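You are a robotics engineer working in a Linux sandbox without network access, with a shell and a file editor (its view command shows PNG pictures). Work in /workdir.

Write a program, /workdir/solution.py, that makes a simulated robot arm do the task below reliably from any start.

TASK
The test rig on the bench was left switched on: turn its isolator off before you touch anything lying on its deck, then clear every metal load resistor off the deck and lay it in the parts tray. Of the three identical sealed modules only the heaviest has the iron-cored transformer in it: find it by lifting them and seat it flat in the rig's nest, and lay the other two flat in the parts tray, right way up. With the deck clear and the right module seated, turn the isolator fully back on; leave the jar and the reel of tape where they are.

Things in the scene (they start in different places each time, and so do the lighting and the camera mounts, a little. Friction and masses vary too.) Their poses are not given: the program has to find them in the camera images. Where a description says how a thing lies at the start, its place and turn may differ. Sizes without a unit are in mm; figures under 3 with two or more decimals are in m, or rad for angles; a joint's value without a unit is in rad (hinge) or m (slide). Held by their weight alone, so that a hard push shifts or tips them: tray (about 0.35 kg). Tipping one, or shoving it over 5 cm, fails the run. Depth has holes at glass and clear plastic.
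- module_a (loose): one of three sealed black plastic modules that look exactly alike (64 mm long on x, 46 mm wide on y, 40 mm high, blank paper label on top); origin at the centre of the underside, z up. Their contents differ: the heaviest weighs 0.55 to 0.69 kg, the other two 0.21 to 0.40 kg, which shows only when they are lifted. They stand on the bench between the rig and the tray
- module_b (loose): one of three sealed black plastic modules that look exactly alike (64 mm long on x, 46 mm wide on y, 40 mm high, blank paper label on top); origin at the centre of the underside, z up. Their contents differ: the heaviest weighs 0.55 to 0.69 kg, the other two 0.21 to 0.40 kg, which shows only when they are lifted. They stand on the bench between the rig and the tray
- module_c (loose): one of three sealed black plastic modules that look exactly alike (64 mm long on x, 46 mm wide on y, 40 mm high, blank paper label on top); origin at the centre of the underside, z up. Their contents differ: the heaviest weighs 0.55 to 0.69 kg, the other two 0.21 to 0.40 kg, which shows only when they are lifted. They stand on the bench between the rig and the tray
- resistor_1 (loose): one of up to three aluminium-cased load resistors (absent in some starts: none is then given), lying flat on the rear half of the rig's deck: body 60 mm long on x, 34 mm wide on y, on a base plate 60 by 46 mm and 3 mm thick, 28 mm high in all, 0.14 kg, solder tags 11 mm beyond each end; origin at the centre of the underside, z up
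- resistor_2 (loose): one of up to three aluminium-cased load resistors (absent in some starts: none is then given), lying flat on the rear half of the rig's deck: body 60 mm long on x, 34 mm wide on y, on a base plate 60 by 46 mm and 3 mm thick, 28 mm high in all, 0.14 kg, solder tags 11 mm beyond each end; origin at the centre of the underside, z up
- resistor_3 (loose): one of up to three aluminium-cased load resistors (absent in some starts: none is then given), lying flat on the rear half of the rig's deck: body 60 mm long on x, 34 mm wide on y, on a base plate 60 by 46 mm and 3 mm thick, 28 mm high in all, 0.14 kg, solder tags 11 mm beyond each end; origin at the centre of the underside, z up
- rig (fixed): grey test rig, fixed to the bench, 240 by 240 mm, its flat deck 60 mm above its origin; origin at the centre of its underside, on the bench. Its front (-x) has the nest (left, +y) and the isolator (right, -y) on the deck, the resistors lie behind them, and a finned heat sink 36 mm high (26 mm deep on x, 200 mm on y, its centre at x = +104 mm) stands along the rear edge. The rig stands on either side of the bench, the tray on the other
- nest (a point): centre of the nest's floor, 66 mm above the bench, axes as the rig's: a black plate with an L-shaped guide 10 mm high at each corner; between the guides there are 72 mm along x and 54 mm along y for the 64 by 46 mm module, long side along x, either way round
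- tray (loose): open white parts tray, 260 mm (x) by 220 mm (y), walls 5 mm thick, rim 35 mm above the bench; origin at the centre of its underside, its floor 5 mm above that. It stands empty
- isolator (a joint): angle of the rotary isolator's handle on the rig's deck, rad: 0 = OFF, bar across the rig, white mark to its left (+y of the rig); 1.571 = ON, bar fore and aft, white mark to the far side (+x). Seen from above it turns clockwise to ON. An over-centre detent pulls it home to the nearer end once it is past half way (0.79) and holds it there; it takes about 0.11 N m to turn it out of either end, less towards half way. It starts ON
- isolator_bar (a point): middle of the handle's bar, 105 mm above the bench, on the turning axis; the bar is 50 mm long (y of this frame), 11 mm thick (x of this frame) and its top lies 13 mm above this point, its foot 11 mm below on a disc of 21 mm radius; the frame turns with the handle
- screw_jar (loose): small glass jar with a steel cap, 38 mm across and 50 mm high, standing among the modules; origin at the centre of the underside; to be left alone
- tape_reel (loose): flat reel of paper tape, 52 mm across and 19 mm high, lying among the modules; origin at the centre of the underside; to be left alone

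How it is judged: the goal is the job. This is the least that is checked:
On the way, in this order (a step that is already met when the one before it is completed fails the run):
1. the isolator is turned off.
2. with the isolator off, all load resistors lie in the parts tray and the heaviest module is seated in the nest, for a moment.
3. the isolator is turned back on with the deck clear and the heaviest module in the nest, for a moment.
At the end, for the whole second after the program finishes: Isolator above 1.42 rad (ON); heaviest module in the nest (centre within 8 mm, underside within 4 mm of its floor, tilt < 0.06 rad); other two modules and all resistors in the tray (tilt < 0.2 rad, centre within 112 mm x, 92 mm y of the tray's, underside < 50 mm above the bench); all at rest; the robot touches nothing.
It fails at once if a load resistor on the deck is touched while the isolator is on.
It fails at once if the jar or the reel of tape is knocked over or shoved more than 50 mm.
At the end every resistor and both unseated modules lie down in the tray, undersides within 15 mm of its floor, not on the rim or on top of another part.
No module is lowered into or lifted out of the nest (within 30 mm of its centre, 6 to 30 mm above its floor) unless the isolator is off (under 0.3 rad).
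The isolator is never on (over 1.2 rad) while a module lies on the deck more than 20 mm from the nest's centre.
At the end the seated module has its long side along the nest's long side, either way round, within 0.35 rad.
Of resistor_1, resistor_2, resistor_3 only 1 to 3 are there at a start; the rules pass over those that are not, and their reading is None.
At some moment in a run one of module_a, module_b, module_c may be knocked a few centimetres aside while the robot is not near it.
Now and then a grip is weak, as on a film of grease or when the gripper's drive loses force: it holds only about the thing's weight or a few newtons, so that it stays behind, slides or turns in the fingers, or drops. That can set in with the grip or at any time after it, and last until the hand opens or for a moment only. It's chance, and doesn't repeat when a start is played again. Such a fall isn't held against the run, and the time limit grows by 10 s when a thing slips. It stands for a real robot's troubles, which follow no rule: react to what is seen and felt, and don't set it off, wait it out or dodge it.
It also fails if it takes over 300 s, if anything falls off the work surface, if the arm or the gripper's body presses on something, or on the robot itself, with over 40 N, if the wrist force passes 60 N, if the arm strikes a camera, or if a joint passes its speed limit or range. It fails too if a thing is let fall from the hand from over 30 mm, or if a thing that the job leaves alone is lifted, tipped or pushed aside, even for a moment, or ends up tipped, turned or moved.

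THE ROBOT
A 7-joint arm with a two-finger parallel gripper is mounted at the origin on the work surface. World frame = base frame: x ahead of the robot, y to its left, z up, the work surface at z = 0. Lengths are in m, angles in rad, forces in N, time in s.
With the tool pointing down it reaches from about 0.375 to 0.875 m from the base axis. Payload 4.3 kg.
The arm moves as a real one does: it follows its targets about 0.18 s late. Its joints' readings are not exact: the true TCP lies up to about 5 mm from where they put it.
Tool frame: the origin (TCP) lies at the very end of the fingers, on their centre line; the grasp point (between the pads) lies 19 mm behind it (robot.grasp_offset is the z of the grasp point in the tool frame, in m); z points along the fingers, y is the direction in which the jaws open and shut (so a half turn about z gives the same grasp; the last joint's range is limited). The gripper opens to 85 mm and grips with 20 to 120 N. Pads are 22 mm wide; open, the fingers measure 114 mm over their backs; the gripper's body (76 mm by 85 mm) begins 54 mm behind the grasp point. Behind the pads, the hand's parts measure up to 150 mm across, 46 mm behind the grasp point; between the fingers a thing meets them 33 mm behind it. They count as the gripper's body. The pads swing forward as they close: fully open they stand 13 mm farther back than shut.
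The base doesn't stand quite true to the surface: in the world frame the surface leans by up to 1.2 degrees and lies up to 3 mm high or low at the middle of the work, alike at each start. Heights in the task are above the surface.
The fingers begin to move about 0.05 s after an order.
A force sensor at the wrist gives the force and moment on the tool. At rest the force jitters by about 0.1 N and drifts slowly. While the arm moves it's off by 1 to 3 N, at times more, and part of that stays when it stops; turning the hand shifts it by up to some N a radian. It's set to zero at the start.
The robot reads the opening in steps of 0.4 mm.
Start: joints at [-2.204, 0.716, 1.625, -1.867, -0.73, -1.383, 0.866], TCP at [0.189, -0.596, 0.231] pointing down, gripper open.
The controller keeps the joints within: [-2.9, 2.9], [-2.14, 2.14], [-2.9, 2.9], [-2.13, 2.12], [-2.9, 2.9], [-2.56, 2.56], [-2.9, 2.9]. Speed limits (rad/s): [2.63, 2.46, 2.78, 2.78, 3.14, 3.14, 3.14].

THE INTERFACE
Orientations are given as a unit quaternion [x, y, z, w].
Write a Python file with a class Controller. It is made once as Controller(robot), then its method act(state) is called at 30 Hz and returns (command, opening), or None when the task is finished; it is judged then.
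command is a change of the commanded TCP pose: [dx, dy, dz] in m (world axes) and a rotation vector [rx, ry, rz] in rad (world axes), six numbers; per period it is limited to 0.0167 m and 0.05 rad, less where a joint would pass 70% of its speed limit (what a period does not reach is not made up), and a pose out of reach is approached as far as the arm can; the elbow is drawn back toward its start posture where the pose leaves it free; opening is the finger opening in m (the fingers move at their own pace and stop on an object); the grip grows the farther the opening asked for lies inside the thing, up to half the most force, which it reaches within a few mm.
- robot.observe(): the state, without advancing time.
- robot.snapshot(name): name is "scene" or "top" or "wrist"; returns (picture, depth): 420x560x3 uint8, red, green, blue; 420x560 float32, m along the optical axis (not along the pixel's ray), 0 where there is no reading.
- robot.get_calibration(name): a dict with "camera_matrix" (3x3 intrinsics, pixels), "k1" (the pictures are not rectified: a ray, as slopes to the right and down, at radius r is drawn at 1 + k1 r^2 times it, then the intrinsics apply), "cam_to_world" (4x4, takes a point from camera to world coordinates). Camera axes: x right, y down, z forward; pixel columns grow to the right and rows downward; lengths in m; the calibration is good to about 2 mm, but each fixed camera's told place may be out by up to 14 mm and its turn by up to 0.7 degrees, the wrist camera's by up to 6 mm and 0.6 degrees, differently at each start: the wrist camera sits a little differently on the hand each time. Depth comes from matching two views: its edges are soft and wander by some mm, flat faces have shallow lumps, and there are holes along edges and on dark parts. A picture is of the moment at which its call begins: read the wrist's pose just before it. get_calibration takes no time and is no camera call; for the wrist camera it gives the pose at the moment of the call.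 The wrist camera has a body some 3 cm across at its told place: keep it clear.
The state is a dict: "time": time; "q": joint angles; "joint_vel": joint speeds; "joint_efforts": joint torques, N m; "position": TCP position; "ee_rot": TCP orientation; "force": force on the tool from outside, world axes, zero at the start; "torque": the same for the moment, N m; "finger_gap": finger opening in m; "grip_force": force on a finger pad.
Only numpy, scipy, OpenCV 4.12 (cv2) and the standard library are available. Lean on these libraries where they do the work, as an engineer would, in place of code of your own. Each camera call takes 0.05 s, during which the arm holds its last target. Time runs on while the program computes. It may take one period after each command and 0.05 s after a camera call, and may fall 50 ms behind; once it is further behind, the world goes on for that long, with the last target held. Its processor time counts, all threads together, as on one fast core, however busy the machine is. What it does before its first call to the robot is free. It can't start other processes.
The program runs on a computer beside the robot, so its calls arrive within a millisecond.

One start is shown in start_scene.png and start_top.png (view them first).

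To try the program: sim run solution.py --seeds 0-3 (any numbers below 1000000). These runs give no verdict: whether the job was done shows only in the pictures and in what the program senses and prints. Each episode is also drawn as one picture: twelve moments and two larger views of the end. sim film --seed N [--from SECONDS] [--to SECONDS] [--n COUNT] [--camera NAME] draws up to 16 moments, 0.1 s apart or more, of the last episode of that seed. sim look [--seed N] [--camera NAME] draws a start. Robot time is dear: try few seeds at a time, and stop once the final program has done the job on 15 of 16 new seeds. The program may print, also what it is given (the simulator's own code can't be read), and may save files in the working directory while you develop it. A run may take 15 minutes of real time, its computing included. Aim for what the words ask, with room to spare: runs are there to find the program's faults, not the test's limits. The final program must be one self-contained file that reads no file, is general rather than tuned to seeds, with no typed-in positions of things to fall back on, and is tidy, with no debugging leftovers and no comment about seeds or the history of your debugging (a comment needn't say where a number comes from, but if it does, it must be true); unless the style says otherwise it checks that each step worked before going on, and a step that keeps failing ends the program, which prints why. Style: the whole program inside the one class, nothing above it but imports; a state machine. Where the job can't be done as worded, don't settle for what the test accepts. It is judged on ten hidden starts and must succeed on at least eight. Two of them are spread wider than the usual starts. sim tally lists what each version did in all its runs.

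View /workdir/start_scene.png

View /workdir/start_top.png

```bash
cd /workdir; ls -la; sim --help; sim run --help; sim film --help; sim look --help; nproc; python3 -c "import cv2,scipy,numpy;print(cv2.__version__,scipy.__version__,numpy.__version__)"; python3 -c "import matplotlib"
```

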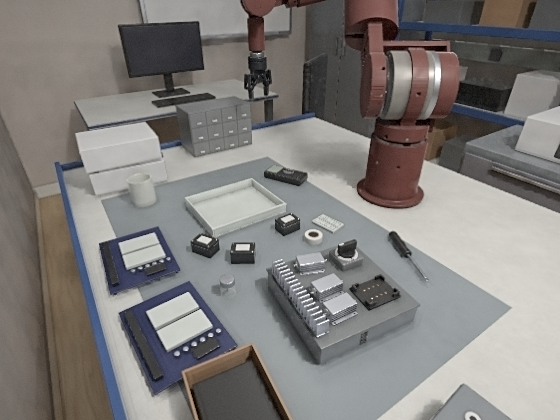

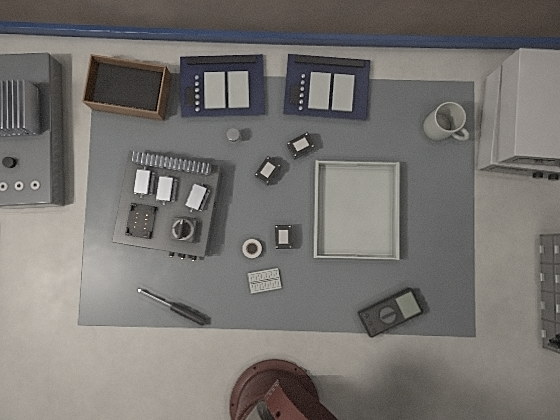

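```text
total 672
drwxr-xr-x  3 agent agent   4096 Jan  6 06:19 .
drwxr-xr-x 23 root  root    4096 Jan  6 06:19 ..
drwxr-xr-x  2 agent agent   4096 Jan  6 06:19 pics
-rw-r--r--  1 agent agent 328006 Jan  1  1970 start_scene.png
-rw-r--r--  1 agent agent 340488 Jan  1  1970 start_top.png
usage: sim [-h] {run,look,film,tally} ...

positional arguments:
  {run,look,film,tally}

options:
  -h, --help            show this help message and exit
usage: sim run [-h] [--seeds SEEDS] [--film] program

positional arguments:
  program

options:
  -h, --help     show this help message and exit
  --seeds SEEDS
  --film
usage: sim film [-h] [--seed SEED] [--from START] [--to STOP] [--n N]
                [--camera CAMERA]

options:
  -h, --help       show this help message and exit
  --seed SEED
  --from START
  --to STOP
  --n N
  --camera CAMERA
usage: sim look [-h] [--seed SEED] [--camera CAMERA]

options:
  -h, --help       show this help message and exit
  --seed SEED
  --camera CAMERA
4
4.12.0 1.16.1 2.3.5
Traceback (most recent call last):
  File "<string>", line 1, in <module>
    import matplotlib
ModuleNotFoundError: No module named 'matplotlib'
```

```bash
cd /workdir; mkdir -p data; cat > grab.py <<'E'
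import numpy as np, pickle, time, os
class Controller:
    def __init__(s, robot):
        s.r=robot
    def act(s, st):
        d={'state':st}
        for n in ('top','scene','wrist'):
            d[n]=s.r.snapshot(n); d[n+'_cal']=s.r.get_calibration(n)
        k=len(os.listdir('/workdir/data'))
        pickle.dump(d,open('/workdir/data/start%d.pkl'%k,'wb'))
        print(k,st,[d[n+'_cal'] for n in ('top','scene','wrist')], s.r.grasp_offset, dir(s.r))
        return None
E
time sim run grab.py --seeds 0; ls data pics; sim tally
```

```text
seed 0: ran (1.45 s)
  peaks (forces smoothed over 0.04 s; joint_speed as a share of its limit): {'wrist_N': 0.01, 'joint_speed': 0.0}
  printed:
    0 {'time': 0.0, 'q': array([-2.20444242,  0.71620731,  1.62435649, -1.8670725 , -0.72986175,
           -1.38336429,  0.86594523]), 'joint_vel': array([-0.00378474, -0.00161857, -0.00296755, -0.00014423,  0.0018843 ,
            0.00572605,  0.00062432]), 'joint_efforts': array([ 1.86846929e+00, -8.80081673e+01,  2.11593473e+01,  2.92245735e+01,
           -1.65307668e+00,  3.58669381e-02,  5.23381818e-03]), 'position': array([ 0.18922892, -0.59543417,  0.23092363]), 'ee_rot': array([ 8.07127363e-01, -5.90377229e-01, -2.18777640e-04, -3.15496061e-04]), 'force': array([0., 0., 0.]), 'torque': array([-0.00299726, -0.00193874, -0.00450836]), 'grip_force': 0.0, 'finger_gap': 0.08546999999999999} [{'camera_matrix': array([[454.65958067,   0.        , 276.30446495],
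           [  0.        , 454.65958067, 212.44398753],
           [  0.        ,   0.        ,   1.        ]]), 'k1': 0.046724261605996326, 'cam_to_world': array([[-0.01300554, -0.99782164,  0.06467483,  0.44393332],
           [-0.99991322,  0.01284242, -0.00293726,  0.01490607],
           [ 0.00210028, -0.06470742, -0.99790207,  1.22816149],
           [ 0.        ,  0.        ,  0.        ,  1.        ]])}, {'camera_matrix': array([[338.81846941,   0.        , 275.48948294],
           [  0.        , 338.81846941, 214.79292033],
           [  0.        ,   0.        ,   1.        ]]), 'k1': -0.0195397285529063, 'cam_to_world': array([[-0.83497756,  0.27955365, -0.47398548,  0.94378241],
           [ 0.54956846,  0.46754243, -0.69237171,  0.68107296],
           [ 0.02805329, -0.83860231, -0.54402131,  0.59579313],
           [ 0.        ,  0.        ,  0.        ,  1.        ]])}, {'camera_matrix': array([[332.9245687 ,   0.        , 281.66971251],
           [  0.        , 332.9245687 , 211.02179803],
           [  0.        ,   0.        ,   1.        ]]), 'k1': 0.024015797974654272, 'cam_to_world': array([[-0.95284592, -0.28743429, -0.09729427,  0.23035864],
           [-0.30345278,  0.90145182,  0.30870863, -0.6704624 ],
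           [-0.00102735,  0.32367598, -0.94616743,  0.37240757],
           [ 0.        ,  0.        ,  0.        ,  1.        ]])}] -0.0187 ['MotionError', '__class__', '__delattr__', '__dict__', '__dir__', '__doc__', '__eq__', '__format__', '__ge__', '__getattribute__', '__getstate__', '__gt__', '__hash__', '__init__', '__init_subclass__', '__le__', '__lt__', '__module__', '__ne__', '__new__', '__reduce__', '__reduce_ex__', '__repr__', '__setattr__', '__sizeof__', '__str__', '__subclasshook__', '__weakref__', 'get_calibration', 'grasp_offset', 'observe', 'snapshot']
1 run
data:
start0.pkl

pics:
version 1, grab.py: 1 runs, on seeds 0; peak wrist force 0 N, highest fall 0 mm, largest shift of a thing to be left alone 0 mm
The program as it stands hasn't run.

real	0m4.146s
user	0m0.028s
sys	0m0.005s
```

```bash
cd /workdir; sed -i '/print(k/d' grab.py; sim run grab.py --seeds 1-7 | grep seed; for s in 8 9 10 11; do sim look --seed $s --camera top; done; ls pics data
cat > v.py <<'E'
import pickle,cv2,numpy as np
ims=[pickle.load(open(f'data/start{k}.pkl','rb')) for k in range(8)]
t=[d['top'][0][...,::-1] for d in ims]
cv2.imwrite('a.png',np.vstack([np.hstack(t[i:i+3]) for i in (0,3)]+[np.hstack(t[6:8]+[ims[0]['wrist'][0][...,::-1]])]))
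E
python3 v.py
```

View /workdir/a.png

```text
seed 1: ran (1.45 s)
seed 2: ran (1.45 s)
seed 3: ran (1.45 s)
seed 4: ran (1.45 s)
seed 5: ran (1.45 s)
seed 6: ran (1.45 s)
seed 7: ran (1.45 s)
picture: /workdir/pics/look_1.png
picture: /workdir/pics/look_2.png
picture: /workdir/pics/look_3.png
picture: /workdir/pics/look_4.png
data:
start0.pkl
start1.pkl
start2.pkl
start3.pkl
start4.pkl
start5.pkl
start6.pkl
start7.pkl

pics:
look_1.png
look_2.png
look_3.png
look_4.png
```

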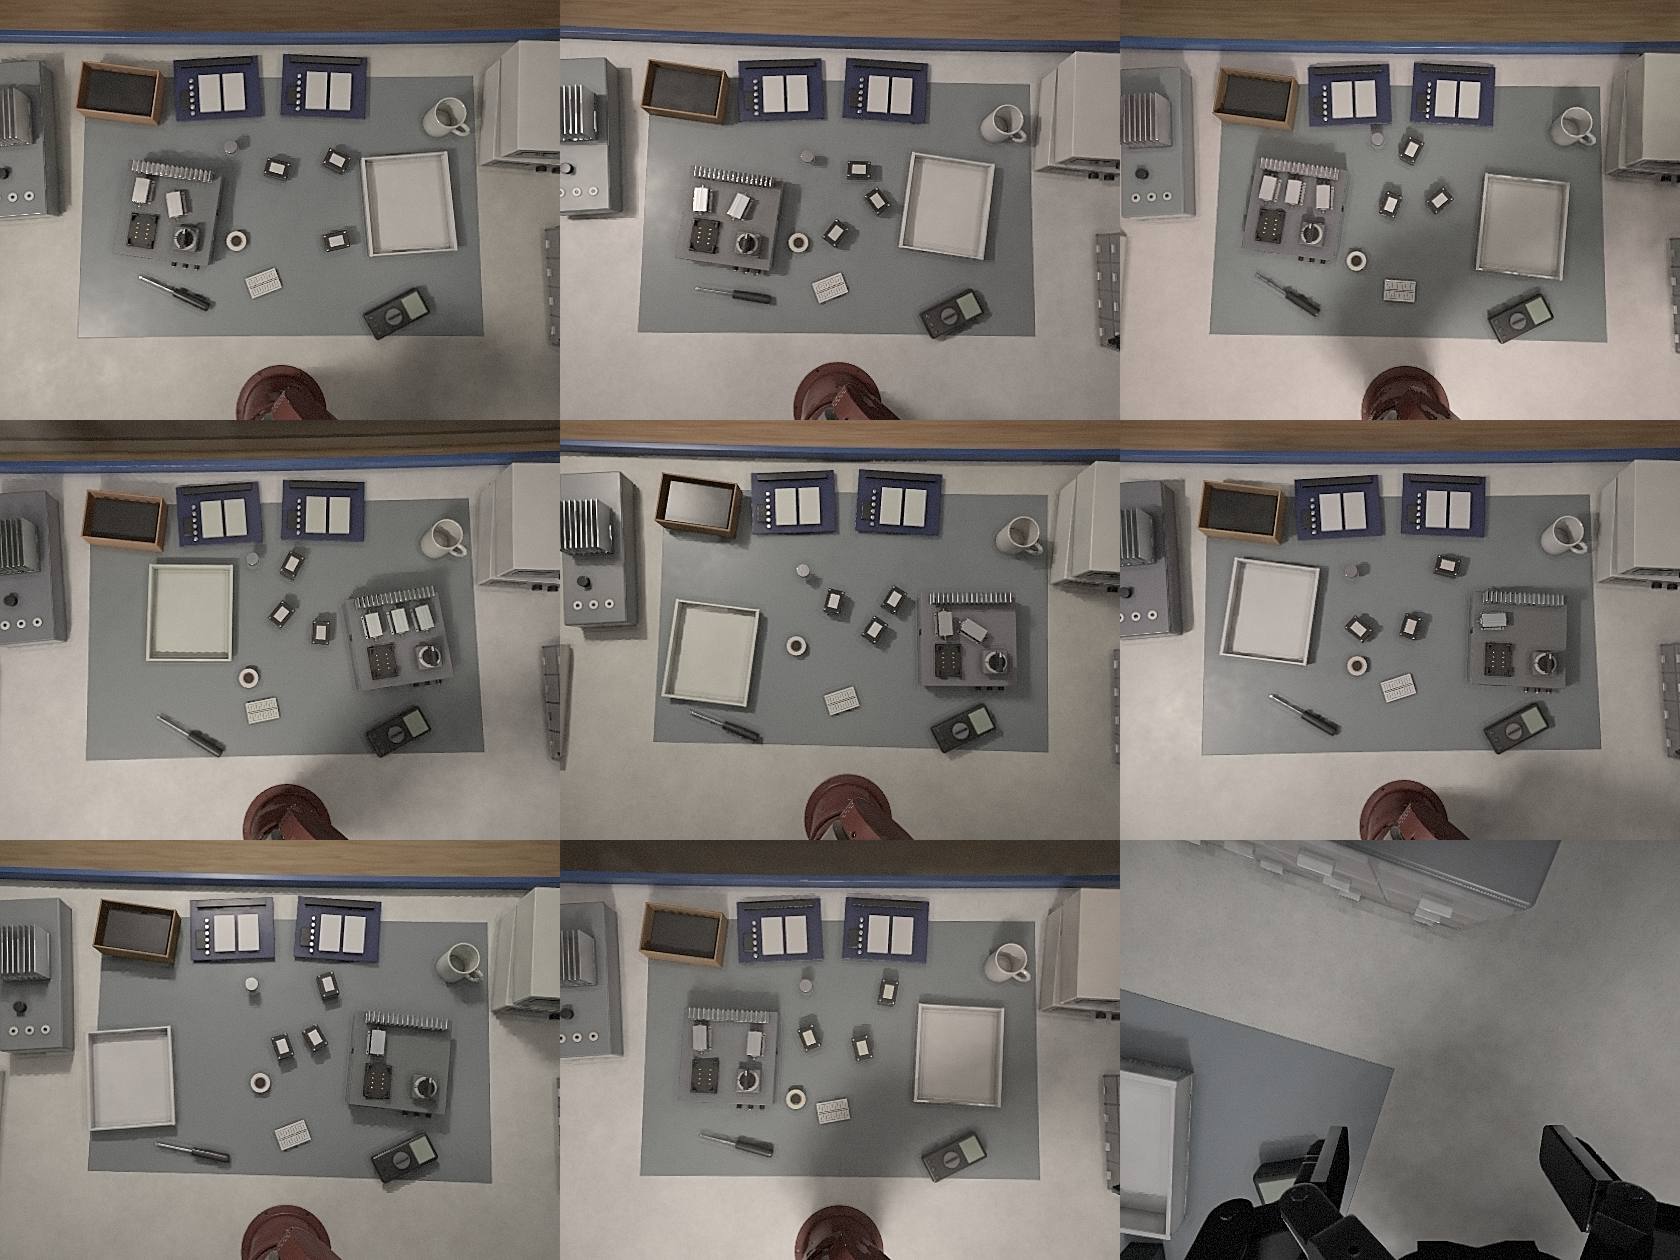

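```bash
cd /workdir; cat > lib.py <<'E'
import pickle,cv2,numpy as np
from scipy.spatial.transform import Rotation as R
def cloud(dep,cal):
    K=cal['camera_matrix'];v,u=np.mgrid[:420,:560]
    x=(u-K[0,2])/K[0,0];y=(v-K[1,2])/K[1,1];a,b=x,y
    for _ in range(4):
        f=1+cal['k1']*(a*a+b*b);a=x/f;b=y/f
    P=np.stack([a*dep,b*dep,dep],-1);T=cal['cam_to_world']
    return P@T[:3,:3].T+T[:3,3]
def col(z,ok,lo=-.01,hi=.13):
    c=cv2.applyColorMap(np.clip((z-lo)/(hi-lo)*255,0,255).astype('u1'),cv2.COLORMAP_TURBO);c[~ok]=0;return c
E
cat > v.py <<'E'
from lib import *
o=[]
for k in (0,3):
    d=pickle.load(open(f'data/start{k}.pkl','rb'))
    P=cloud(d['top'][1],d['top_cal'])
    o.append(np.hstack([cv2.resize(i[60:320,80:500],None,fx=2.3,fy=2.3,interpolation=cv2.INTER_NEAREST) for i in (d['top'][0][...,::-1],col(P[...,2],d['top'][1]>0))]))
cv2.imwrite('a.png',np.vstack(o))
for k in range(8):
    d=pickle.load(open(f'data/start{k}.pkl','rb'));s=d['state']
    Re=R.from_quat(s['ee_rot']).as_matrix();T=d['wrist_cal']['cam_to_world']
    print(Re.T@(T[:3,3]-s['position']),R.from_matrix(Re.T@T[:3,:3]).as_euler('xyz',degrees=True),d['top_cal']['cam_to_world'][:3,3],d['scene_cal']['cam_to_world'][:3,3], d['wrist_cal']['camera_matrix'][0])
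E
python3 v.py
```

View /workdir/a.png

```text
[ 0.08385924 -0.01650618 -0.14154069] [-1.88438184e+01 -4.44596324e-02  8.99672788e+01] [0.44393332 0.01490607 1.22816149] [0.94378241 0.68107296 0.59579313] [332.9245687    0.         281.66971251]
[ 0.08384333 -0.01646697 -0.14154407] [-1.88468556e+01 -4.02271396e-02  8.99727736e+01] [0.43445826 0.04084194 1.25949367] [0.95953164 0.69505274 0.57243092] [332.9245687    0.         281.66971251]
[ 0.08384969 -0.01648162 -0.14155111] [-1.88441393e+01 -4.02349006e-02  8.99725034e+01] [0.42005744 0.01469665 1.24150492] [0.95793716 0.70260222 0.5821581 ] [332.9245687    0.         281.66971251]
[ 0.08386235 -0.01648823 -0.14156806] [-1.88432344e+01 -4.12783422e-02  8.99714783e+01] [0.41591077 0.02818654 1.24399674] [0.94968426 0.65972032 0.55121726] [332.9245687    0.         281.66971251]
[ 0.08386495 -0.01648708 -0.14156812] [-1.88415772e+01 -4.03051398e-02  8.99687455e+01] [0.44755547 0.02533986 1.25627671] [0.9620043  0.68003291 0.57517071] [332.9245687    0.         281.66971251]
[ 0.08388057 -0.01648686 -0.14156502] [-1.88411178e+01 -4.51045406e-02  8.99755145e+01] [0.43163728 0.03681504 1.23233352] [0.95376592 0.67319991 0.57967725] [332.9245687    0.         281.66971251]
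[ 0.08388357 -0.01651188 -0.14158562] [-1.88400335e+01 -4.38837087e-02  8.99709297e+01] [0.41273605 0.01509688 1.22888486] [0.93323643 0.6722083  0.55305824] [332.9245687    0.         281.66971251]
[ 0.08384886 -0.01651232 -0.14154437] [-1.88472425e+01 -4.32436886e-02  8.99693990e+01] [0.45510849 0.01286395 1.24000551] [0.94746899 0.68027812 0.58760249] [332.9245687    0.         281.66971251]
```

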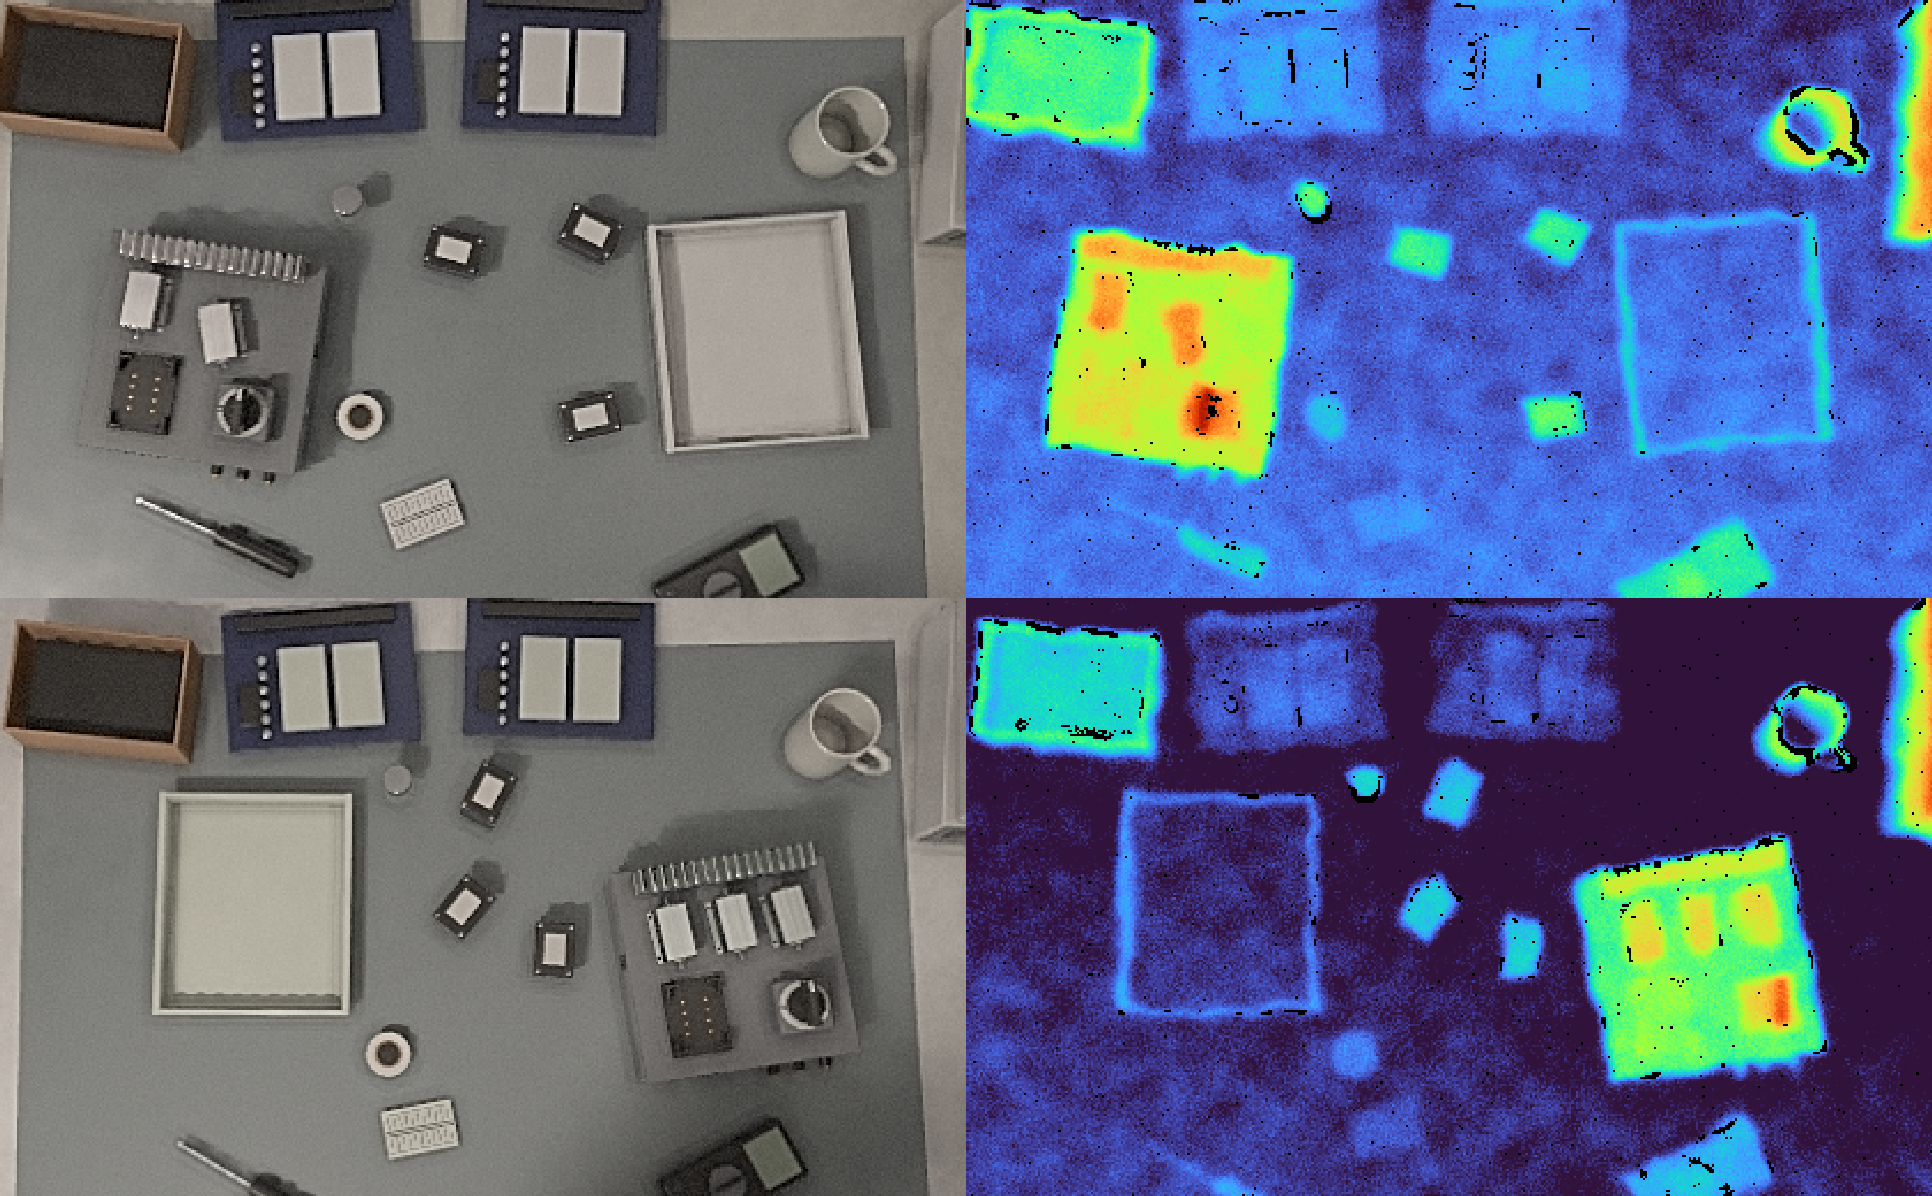

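```bash
cd /workdir; cat > probe.py <<'E'
import pickle,cv2,numpy as np,os
from scipy import ndimage as ndi
from scipy.spatial.transform import Rotation as R
def cloud(dep,cal):
    K=cal['camera_matrix'];v,u=np.mgrid[:420,:560]
    x=(u-K[0,2])/K[0,0];y=(v-K[1,2])/K[1,1];a,b=x,y
    for _ in range(4):
        f=1+cal['k1']*(a*a+b*b);a=x/f;b=y/f
    P=np.stack([a*dep,b*dep,dep],-1);T=cal['cam_to_world']
    return P@T[:3,:3].T+T[:3,3]
def coarse(dep,cal):
    P=cloud(dep,cal)[dep>0]
    P=P[(P[:,0]>.25)&(P[:,0]<.9)&(abs(P[:,1])<.6)]
    A=np.c_[P[:,:2],np.ones(len(P))];c=np.array([0,0,np.percentile(P[:,2],35)])
    for t in (.02,.01,.006,.005,.004):
        k=abs(P[:,2]-A@c)<t;c=np.linalg.lstsq(A[k],P[k,2],rcond=None)[0]
    h=P[:,2]-A@c;g=.004
    i=((P[:,0]-.25)/g).astype(int);j=((P[:,1]+.6)/g).astype(int)
    H=np.zeros((164,301));np.maximum.at(H,(i,j),h)
    out={'plane':c,'mods':[]}
    for lo,hi in ((.028,1),):
        lab,n=ndi.label(ndi.binary_opening(H>lo,np.ones((3,3))))
        for k in range(1,n+1):
            q=np.argwhere(lab==k)*g+[.252,-.598]
            (x,y),(w,l),a=cv2.minAreaRect(q.astype('f4'));a=np.radians(a)
            if w<l:w,l,a=l,w,a+np.pi/2
            if .22<l<w<.29 or (.22<l and w<.29): out['rig']=(x,y,(a+np.pi/4)%(np.pi/2)-np.pi/4)
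            if .05<w<.075 and .03<l<.055:out['mods'].append((x,y,(a+np.pi/2)%np.pi-np.pi/2))
    return out
def down(yaw): return R.from_euler('z',yaw)*R.from_euler('x',np.pi)
class Controller:
    def __init__(s,r): s.r=r;s.g=s.run();s.op=.085;s.log=[];s.shots=[]
    def act(s,st):
        s.st=st;s.log.append(dict(st,tag=getattr(s,'tag',''),cp=getattr(s,'p',None)))
        try: c=next(s.g)
        except StopIteration:
            pickle.dump((s.log,s.shots),open('/workdir/data/probe%d.pkl'%len([f for f in os.listdir('/workdir/data') if 'probe' in f]),'wb'));return None
        return c,s.op
    def wait(s,t):
        for _ in range(int(t*30)): yield np.zeros(6)
    def move(s,p,yaw,v=.3,w=1.0):
        p=np.array(p,float);d=p-s.p;dy=yaw-s.yaw
        n=int(30*max(np.linalg.norm(d)/v*1.57,abs(dy)/w*1.57,.4))
        u=np.diff((1-np.cos(np.linspace(0,np.pi,n+1)))/2)
        for k in u: s.p=s.p+d*k; yield np.r_[d*k,0,0,dy*k]
        s.yaw=yaw
    def shot(s,name):
        yield from s.wait(.6)
        st=s.r.observe();cal=s.r.get_calibration('wrist');s.shots.append((name,st,cal,*s.r.snapshot('wrist')))
        print(name,round(st['time'],1),np.round(s.p,3),round(s.yaw,2),'err',np.round((st['position']-s.p)*1e3,1),np.round((R.from_quat(st['ee_rot'])*down(s.yaw).inv()).as_rotvec(),3),'q',np.round(st['q'],2),'F',np.round(st['force'],2))
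    def run(s):
        s.p=s.st['position'].copy();m=R.from_quat(s.st['ee_rot']).as_matrix();s.yaw=np.arctan2(m[1,0],m[0,0])
        c=coarse(s.r.snapshot('top')[1],s.r.get_calibration('top'));print(c,s.yaw)
        x,y,a=c['rig'];Rz=R.from_euler('z',a)
        yield from s.move([.55,0,.25],0)
        yield from s.shot('mid')
        yield from s.move([x,y,.25],a);yield from s.shot('rig')
        for nm,o in (('iso',[-.06,-.06,.2]),('res',[.04,0,.2]),('nest',[-.06,.06,.17])):
            yield from s.move(Rz.apply(o)+[x,y,0],a);yield from s.shot(nm)
        for dy in (np.pi/2,-np.pi/2,0):
            yield from s.move(s.p,a+dy);yield from s.shot('nest%.1f'%dy)
        yield from s.move(s.p+[0,0,.03],a)
        for x,y,a in c['mods']:
            yield from s.move([x,y,.16],a);yield from s.shot('mod')
        for dy in (-1.5,1.5):
            yield from s.move(s.p,dy);yield from s.shot('mod')
        yield from s.move([.53,-np.sign(c['rig'][1])*.33,.25],0);yield from s.shot('tray')
        for o in (.06,.046,.034,.011,0):
            s.op=o;yield from s.shot('gap')
E
python3 -c "
from probe import *
for k in range(8):
    d=pickle.load(open(f'data/start{k}.pkl','rb'));c=coarse(d['top'][1],d['top_cal']);print(c['plane'].round(3),np.round(c.get('rig'),3),np.round(c['mods'],3).tolist())
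"; sim run probe.py --seeds 3
```

```text
[-0.019  0.001  0.016] [ 0.525  0.29  -0.18 ] [[0.446, -0.142, -1.571], [0.636, 0.008, 1.446], [0.655, -0.148, 1.107]]
[-0.013  0.002  0.021] [ 0.503  0.29  -0.119] [[0.469, 0.013, -0.785], [0.642, -0.046, -1.571], [0.788, -0.456, 0.675]]
[-0.02   0.002 -0.009] [ 0.523  0.307 -0.124] [[0.541, 0.053, -0.405], [0.551, -0.08, -1.012], [0.693, -0.004, -0.427]]
[-0.02   0.009  0.   ] [ 0.48  -0.292  0.137] [[0.276, -0.314, -1.571], [0.506, -0.088, -0.083], [0.557, 0.021, -0.785], [0.693, -0.012, -0.464]]
[-0.02  -0.007  0.017] [ 0.488 -0.316  0.   ] [[0.509, -0.07, -0.54], [0.58, 0.038, 0.0], [0.59, -0.116, 0.0]]
[-0.017  0.001  0.002] [ 0.476 -0.307 -0.08 ] [[0.519, 0.115, 0.785], [0.524, -0.026, 0.0], [0.683, -0.127, 1.429]]
[-0.008  0.     0.005] [ 0.499 -0.286 -0.102] [[0.534, 0.024, 0.0], [0.56, -0.067, 0.54], [0.699, -0.099, 0.1]]
[-0.016 -0.007  0.006] [ 0.505  0.291 -0.022] [[0.532, -0.062, 0.197], [0.559, 0.085, 0.418], [0.686, -0.126, 0.0]]
seed 3: ran (43.06 s, 0.06 s of it while the program computed)
  peaks (forces smoothed over 0.04 s; joint_speed as a share of its limit): {'wrist_N': 1.98, 'joint_speed': 0.63}
  printed:
    {'plane': array([-0.0203009 , -0.00675114,  0.01734636]), 'mods': [(0.5089411735534668, -0.06976467370986938, np.float64(-0.5404193010432392)), (0.5799999833106995, 0.03800000250339508, np.float64(0.0)), (0.5900000333786011, -0.11599999666213989, np.float64(0.0))], 'rig': (0.48799994587898254, -0.3160000145435333, np.float64(0.0))} -1.2630266445468483
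    mid 4.3 [0.55 0.   0.25] 0 err [-0.6 -1.4  0.3] [-0.001  0.    -0.002] q [-0.86  0.32  1.27 -1.98 -0.35 -1.09  0.56] F [-0.88 -0.09 -0.21]
    rig 6.7 [ 0.488 -0.316  0.25 ] 0.0 err [ 1.8 -1.3  1.8] [-0.001 -0.003 -0.001] q [-1.4   0.41  1.27 -1.89 -0.43 -1.15  0.02] F [-0.69  0.56 -0.17]
    iso 7.8 [ 0.428 -0.376  0.2  ] 0.0 err [-0.6 -1.3  0.2] [ 0.001  0.    -0.003] q [-1.53  0.46  1.25 -2.   -0.5  -1.05 -0.05] F [-0.91 -0.21 -0.06]
    res 9.1 [ 0.528 -0.316  0.2  ] 0.0 err [ 0.3 -2.3  1.6] [-0.002 -0.002 -0.004] q [-1.34  0.58  1.29 -1.88 -0.61 -1.16  0.18] F [-0.76  0.17 -0.39]
    nest 10.3 [ 0.428 -0.256  0.17 ] 0.0 err [ 9.6 -4.6  1.7] [0.003 0.002 0.003] q [-1.16  0.34  0.94 -2.12 -0.37 -0.85 -0.01] F [-0.99 -0.36 -0.01]
    nest1.6 13.4 [ 0.428 -0.256  0.17 ] 1.57 err [ 9.7 -5.7  2.7] [-0.003 -0.001 -0.001] q [-1.15  0.34  0.92 -2.12 -0.37 -0.84 -1.58] F [-0.98 -0.68 -0.47]
    nest-1.6 18.9 [ 0.428 -0.256  0.17 ] -1.57 err [ 9.6 -5.9  1.6] [ 0.004 -0.003 -0.001] q [-0.71  0.38  0.35 -1.96 -0.17 -0.83  1.3 ] F [ 0.25 -0.05  0.16]
    nest0.0 22.0 [ 0.428 -0.256  0.17 ] 0.0 err [ 8.3 -5.3  1.9] [ 0.001  0.003 -0.   ] q [-0.98  0.35  0.69 -2.06 -0.3  -0.84 -0.11] F [-0.69  0.15 -0.18]
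    mod 24.1 [ 0.509 -0.07   0.16 ] -0.54 err [ 7.7 -6.3  2.3] [ 0.003  0.002 -0.002] q [-0.55  0.39  0.64 -2.02 -0.31 -0.83  0.82] F [-0.35  0.19 -0.19]
    mod 25.6 [0.58  0.038 0.16 ] 0.0 err [ 8.8 -6.   3.1] [ 0.001  0.001 -0.001] q [-0.51  0.51  0.91 -1.91 -0.48 -0.96  0.62] F [-0.63 -0.01  0.1 ]
    mod 27.1 [ 0.59  -0.116  0.16 ] 0.0 err [10.8 -4.7  3.6] [ 0.001 -0.001  0.   ] q [-0.85  0.57  1.06 -1.89 -0.58 -1.03  0.45] F [-0.69 -0.16 -0.14]
    mod 30.1 [ 0.59  -0.116  0.16 ] -1.5 err [ 8.1 -5.3  1.7] [ 0.004 -0.001 -0.   ] q [-0.86  0.57  1.06 -1.89 -0.57 -1.02  1.95] F [ 0.13  0.05 -0.  ]
    mod 35.4 [ 0.59  -0.116  0.16 ] 1.5 err [ 7.  -5.2  1.3] [-0.004  0.003  0.002] q [-1.16  0.89  1.69 -2.01 -0.9  -1.39 -0.68] F [-0.81 -0.46 -0.  ]
    tray 38.5 [0.53 0.33 0.25] 0 err [ 9.5 -4.4  3. ] [ 0.005  0.002 -0.003] q [-0.33  0.59  1.46 -1.79 -0.61 -1.32  1.28] F [-0.7   0.18 -0.03]
    gap 39.1 [0.53 0.33 0.25] 0 err [ 8.1 -5.1  2. ] [ 0.002  0.003 -0.   ] q [-0.35  0.61  1.5  -1.8  -0.63 -1.34  1.3 ] F [-0.74  0.24  0.11]
    gap 39.8 [0.53 0.33 0.25] 0 err [ 8.  -5.2  1.8] [ 0.002  0.003 -0.   ] q [-0.36  0.63  1.53 -1.81 -0.64 -1.35  1.32] F [-0.71  0.04  0.12]
    gap 40.4 [0.53 0.33 0.25] 0 err [ 8.  -5.2  1.9] [ 0.002  0.003 -0.   ] q [-0.37  0.64  1.55 -1.81 -0.65 -1.36  1.33] F [-0.7   0.18  0.12]
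    gap 41.1 [0.53 0.33 0.25] 0 err [ 8.  -5.2  1.9] [ 0.002  0.003 -0.   ] q [-0.38  0.65  1.57 -1.82 -0.66 -1.37  1.34] F [-0.75  0.01  0.06]
    gap 41.7 [0.53 0.33 0.25] 0 err [ 8.  -5.2  1.9] [ 0.002  0.003 -0.   ] q [-0.38  0.66  1.58 -1.82 -0.67 -1.38  1.35] F [-0.78 -0.09 -0.04]
seed 3 drawn, picture: /workdir/pics/film_9_3.png
1 run
```

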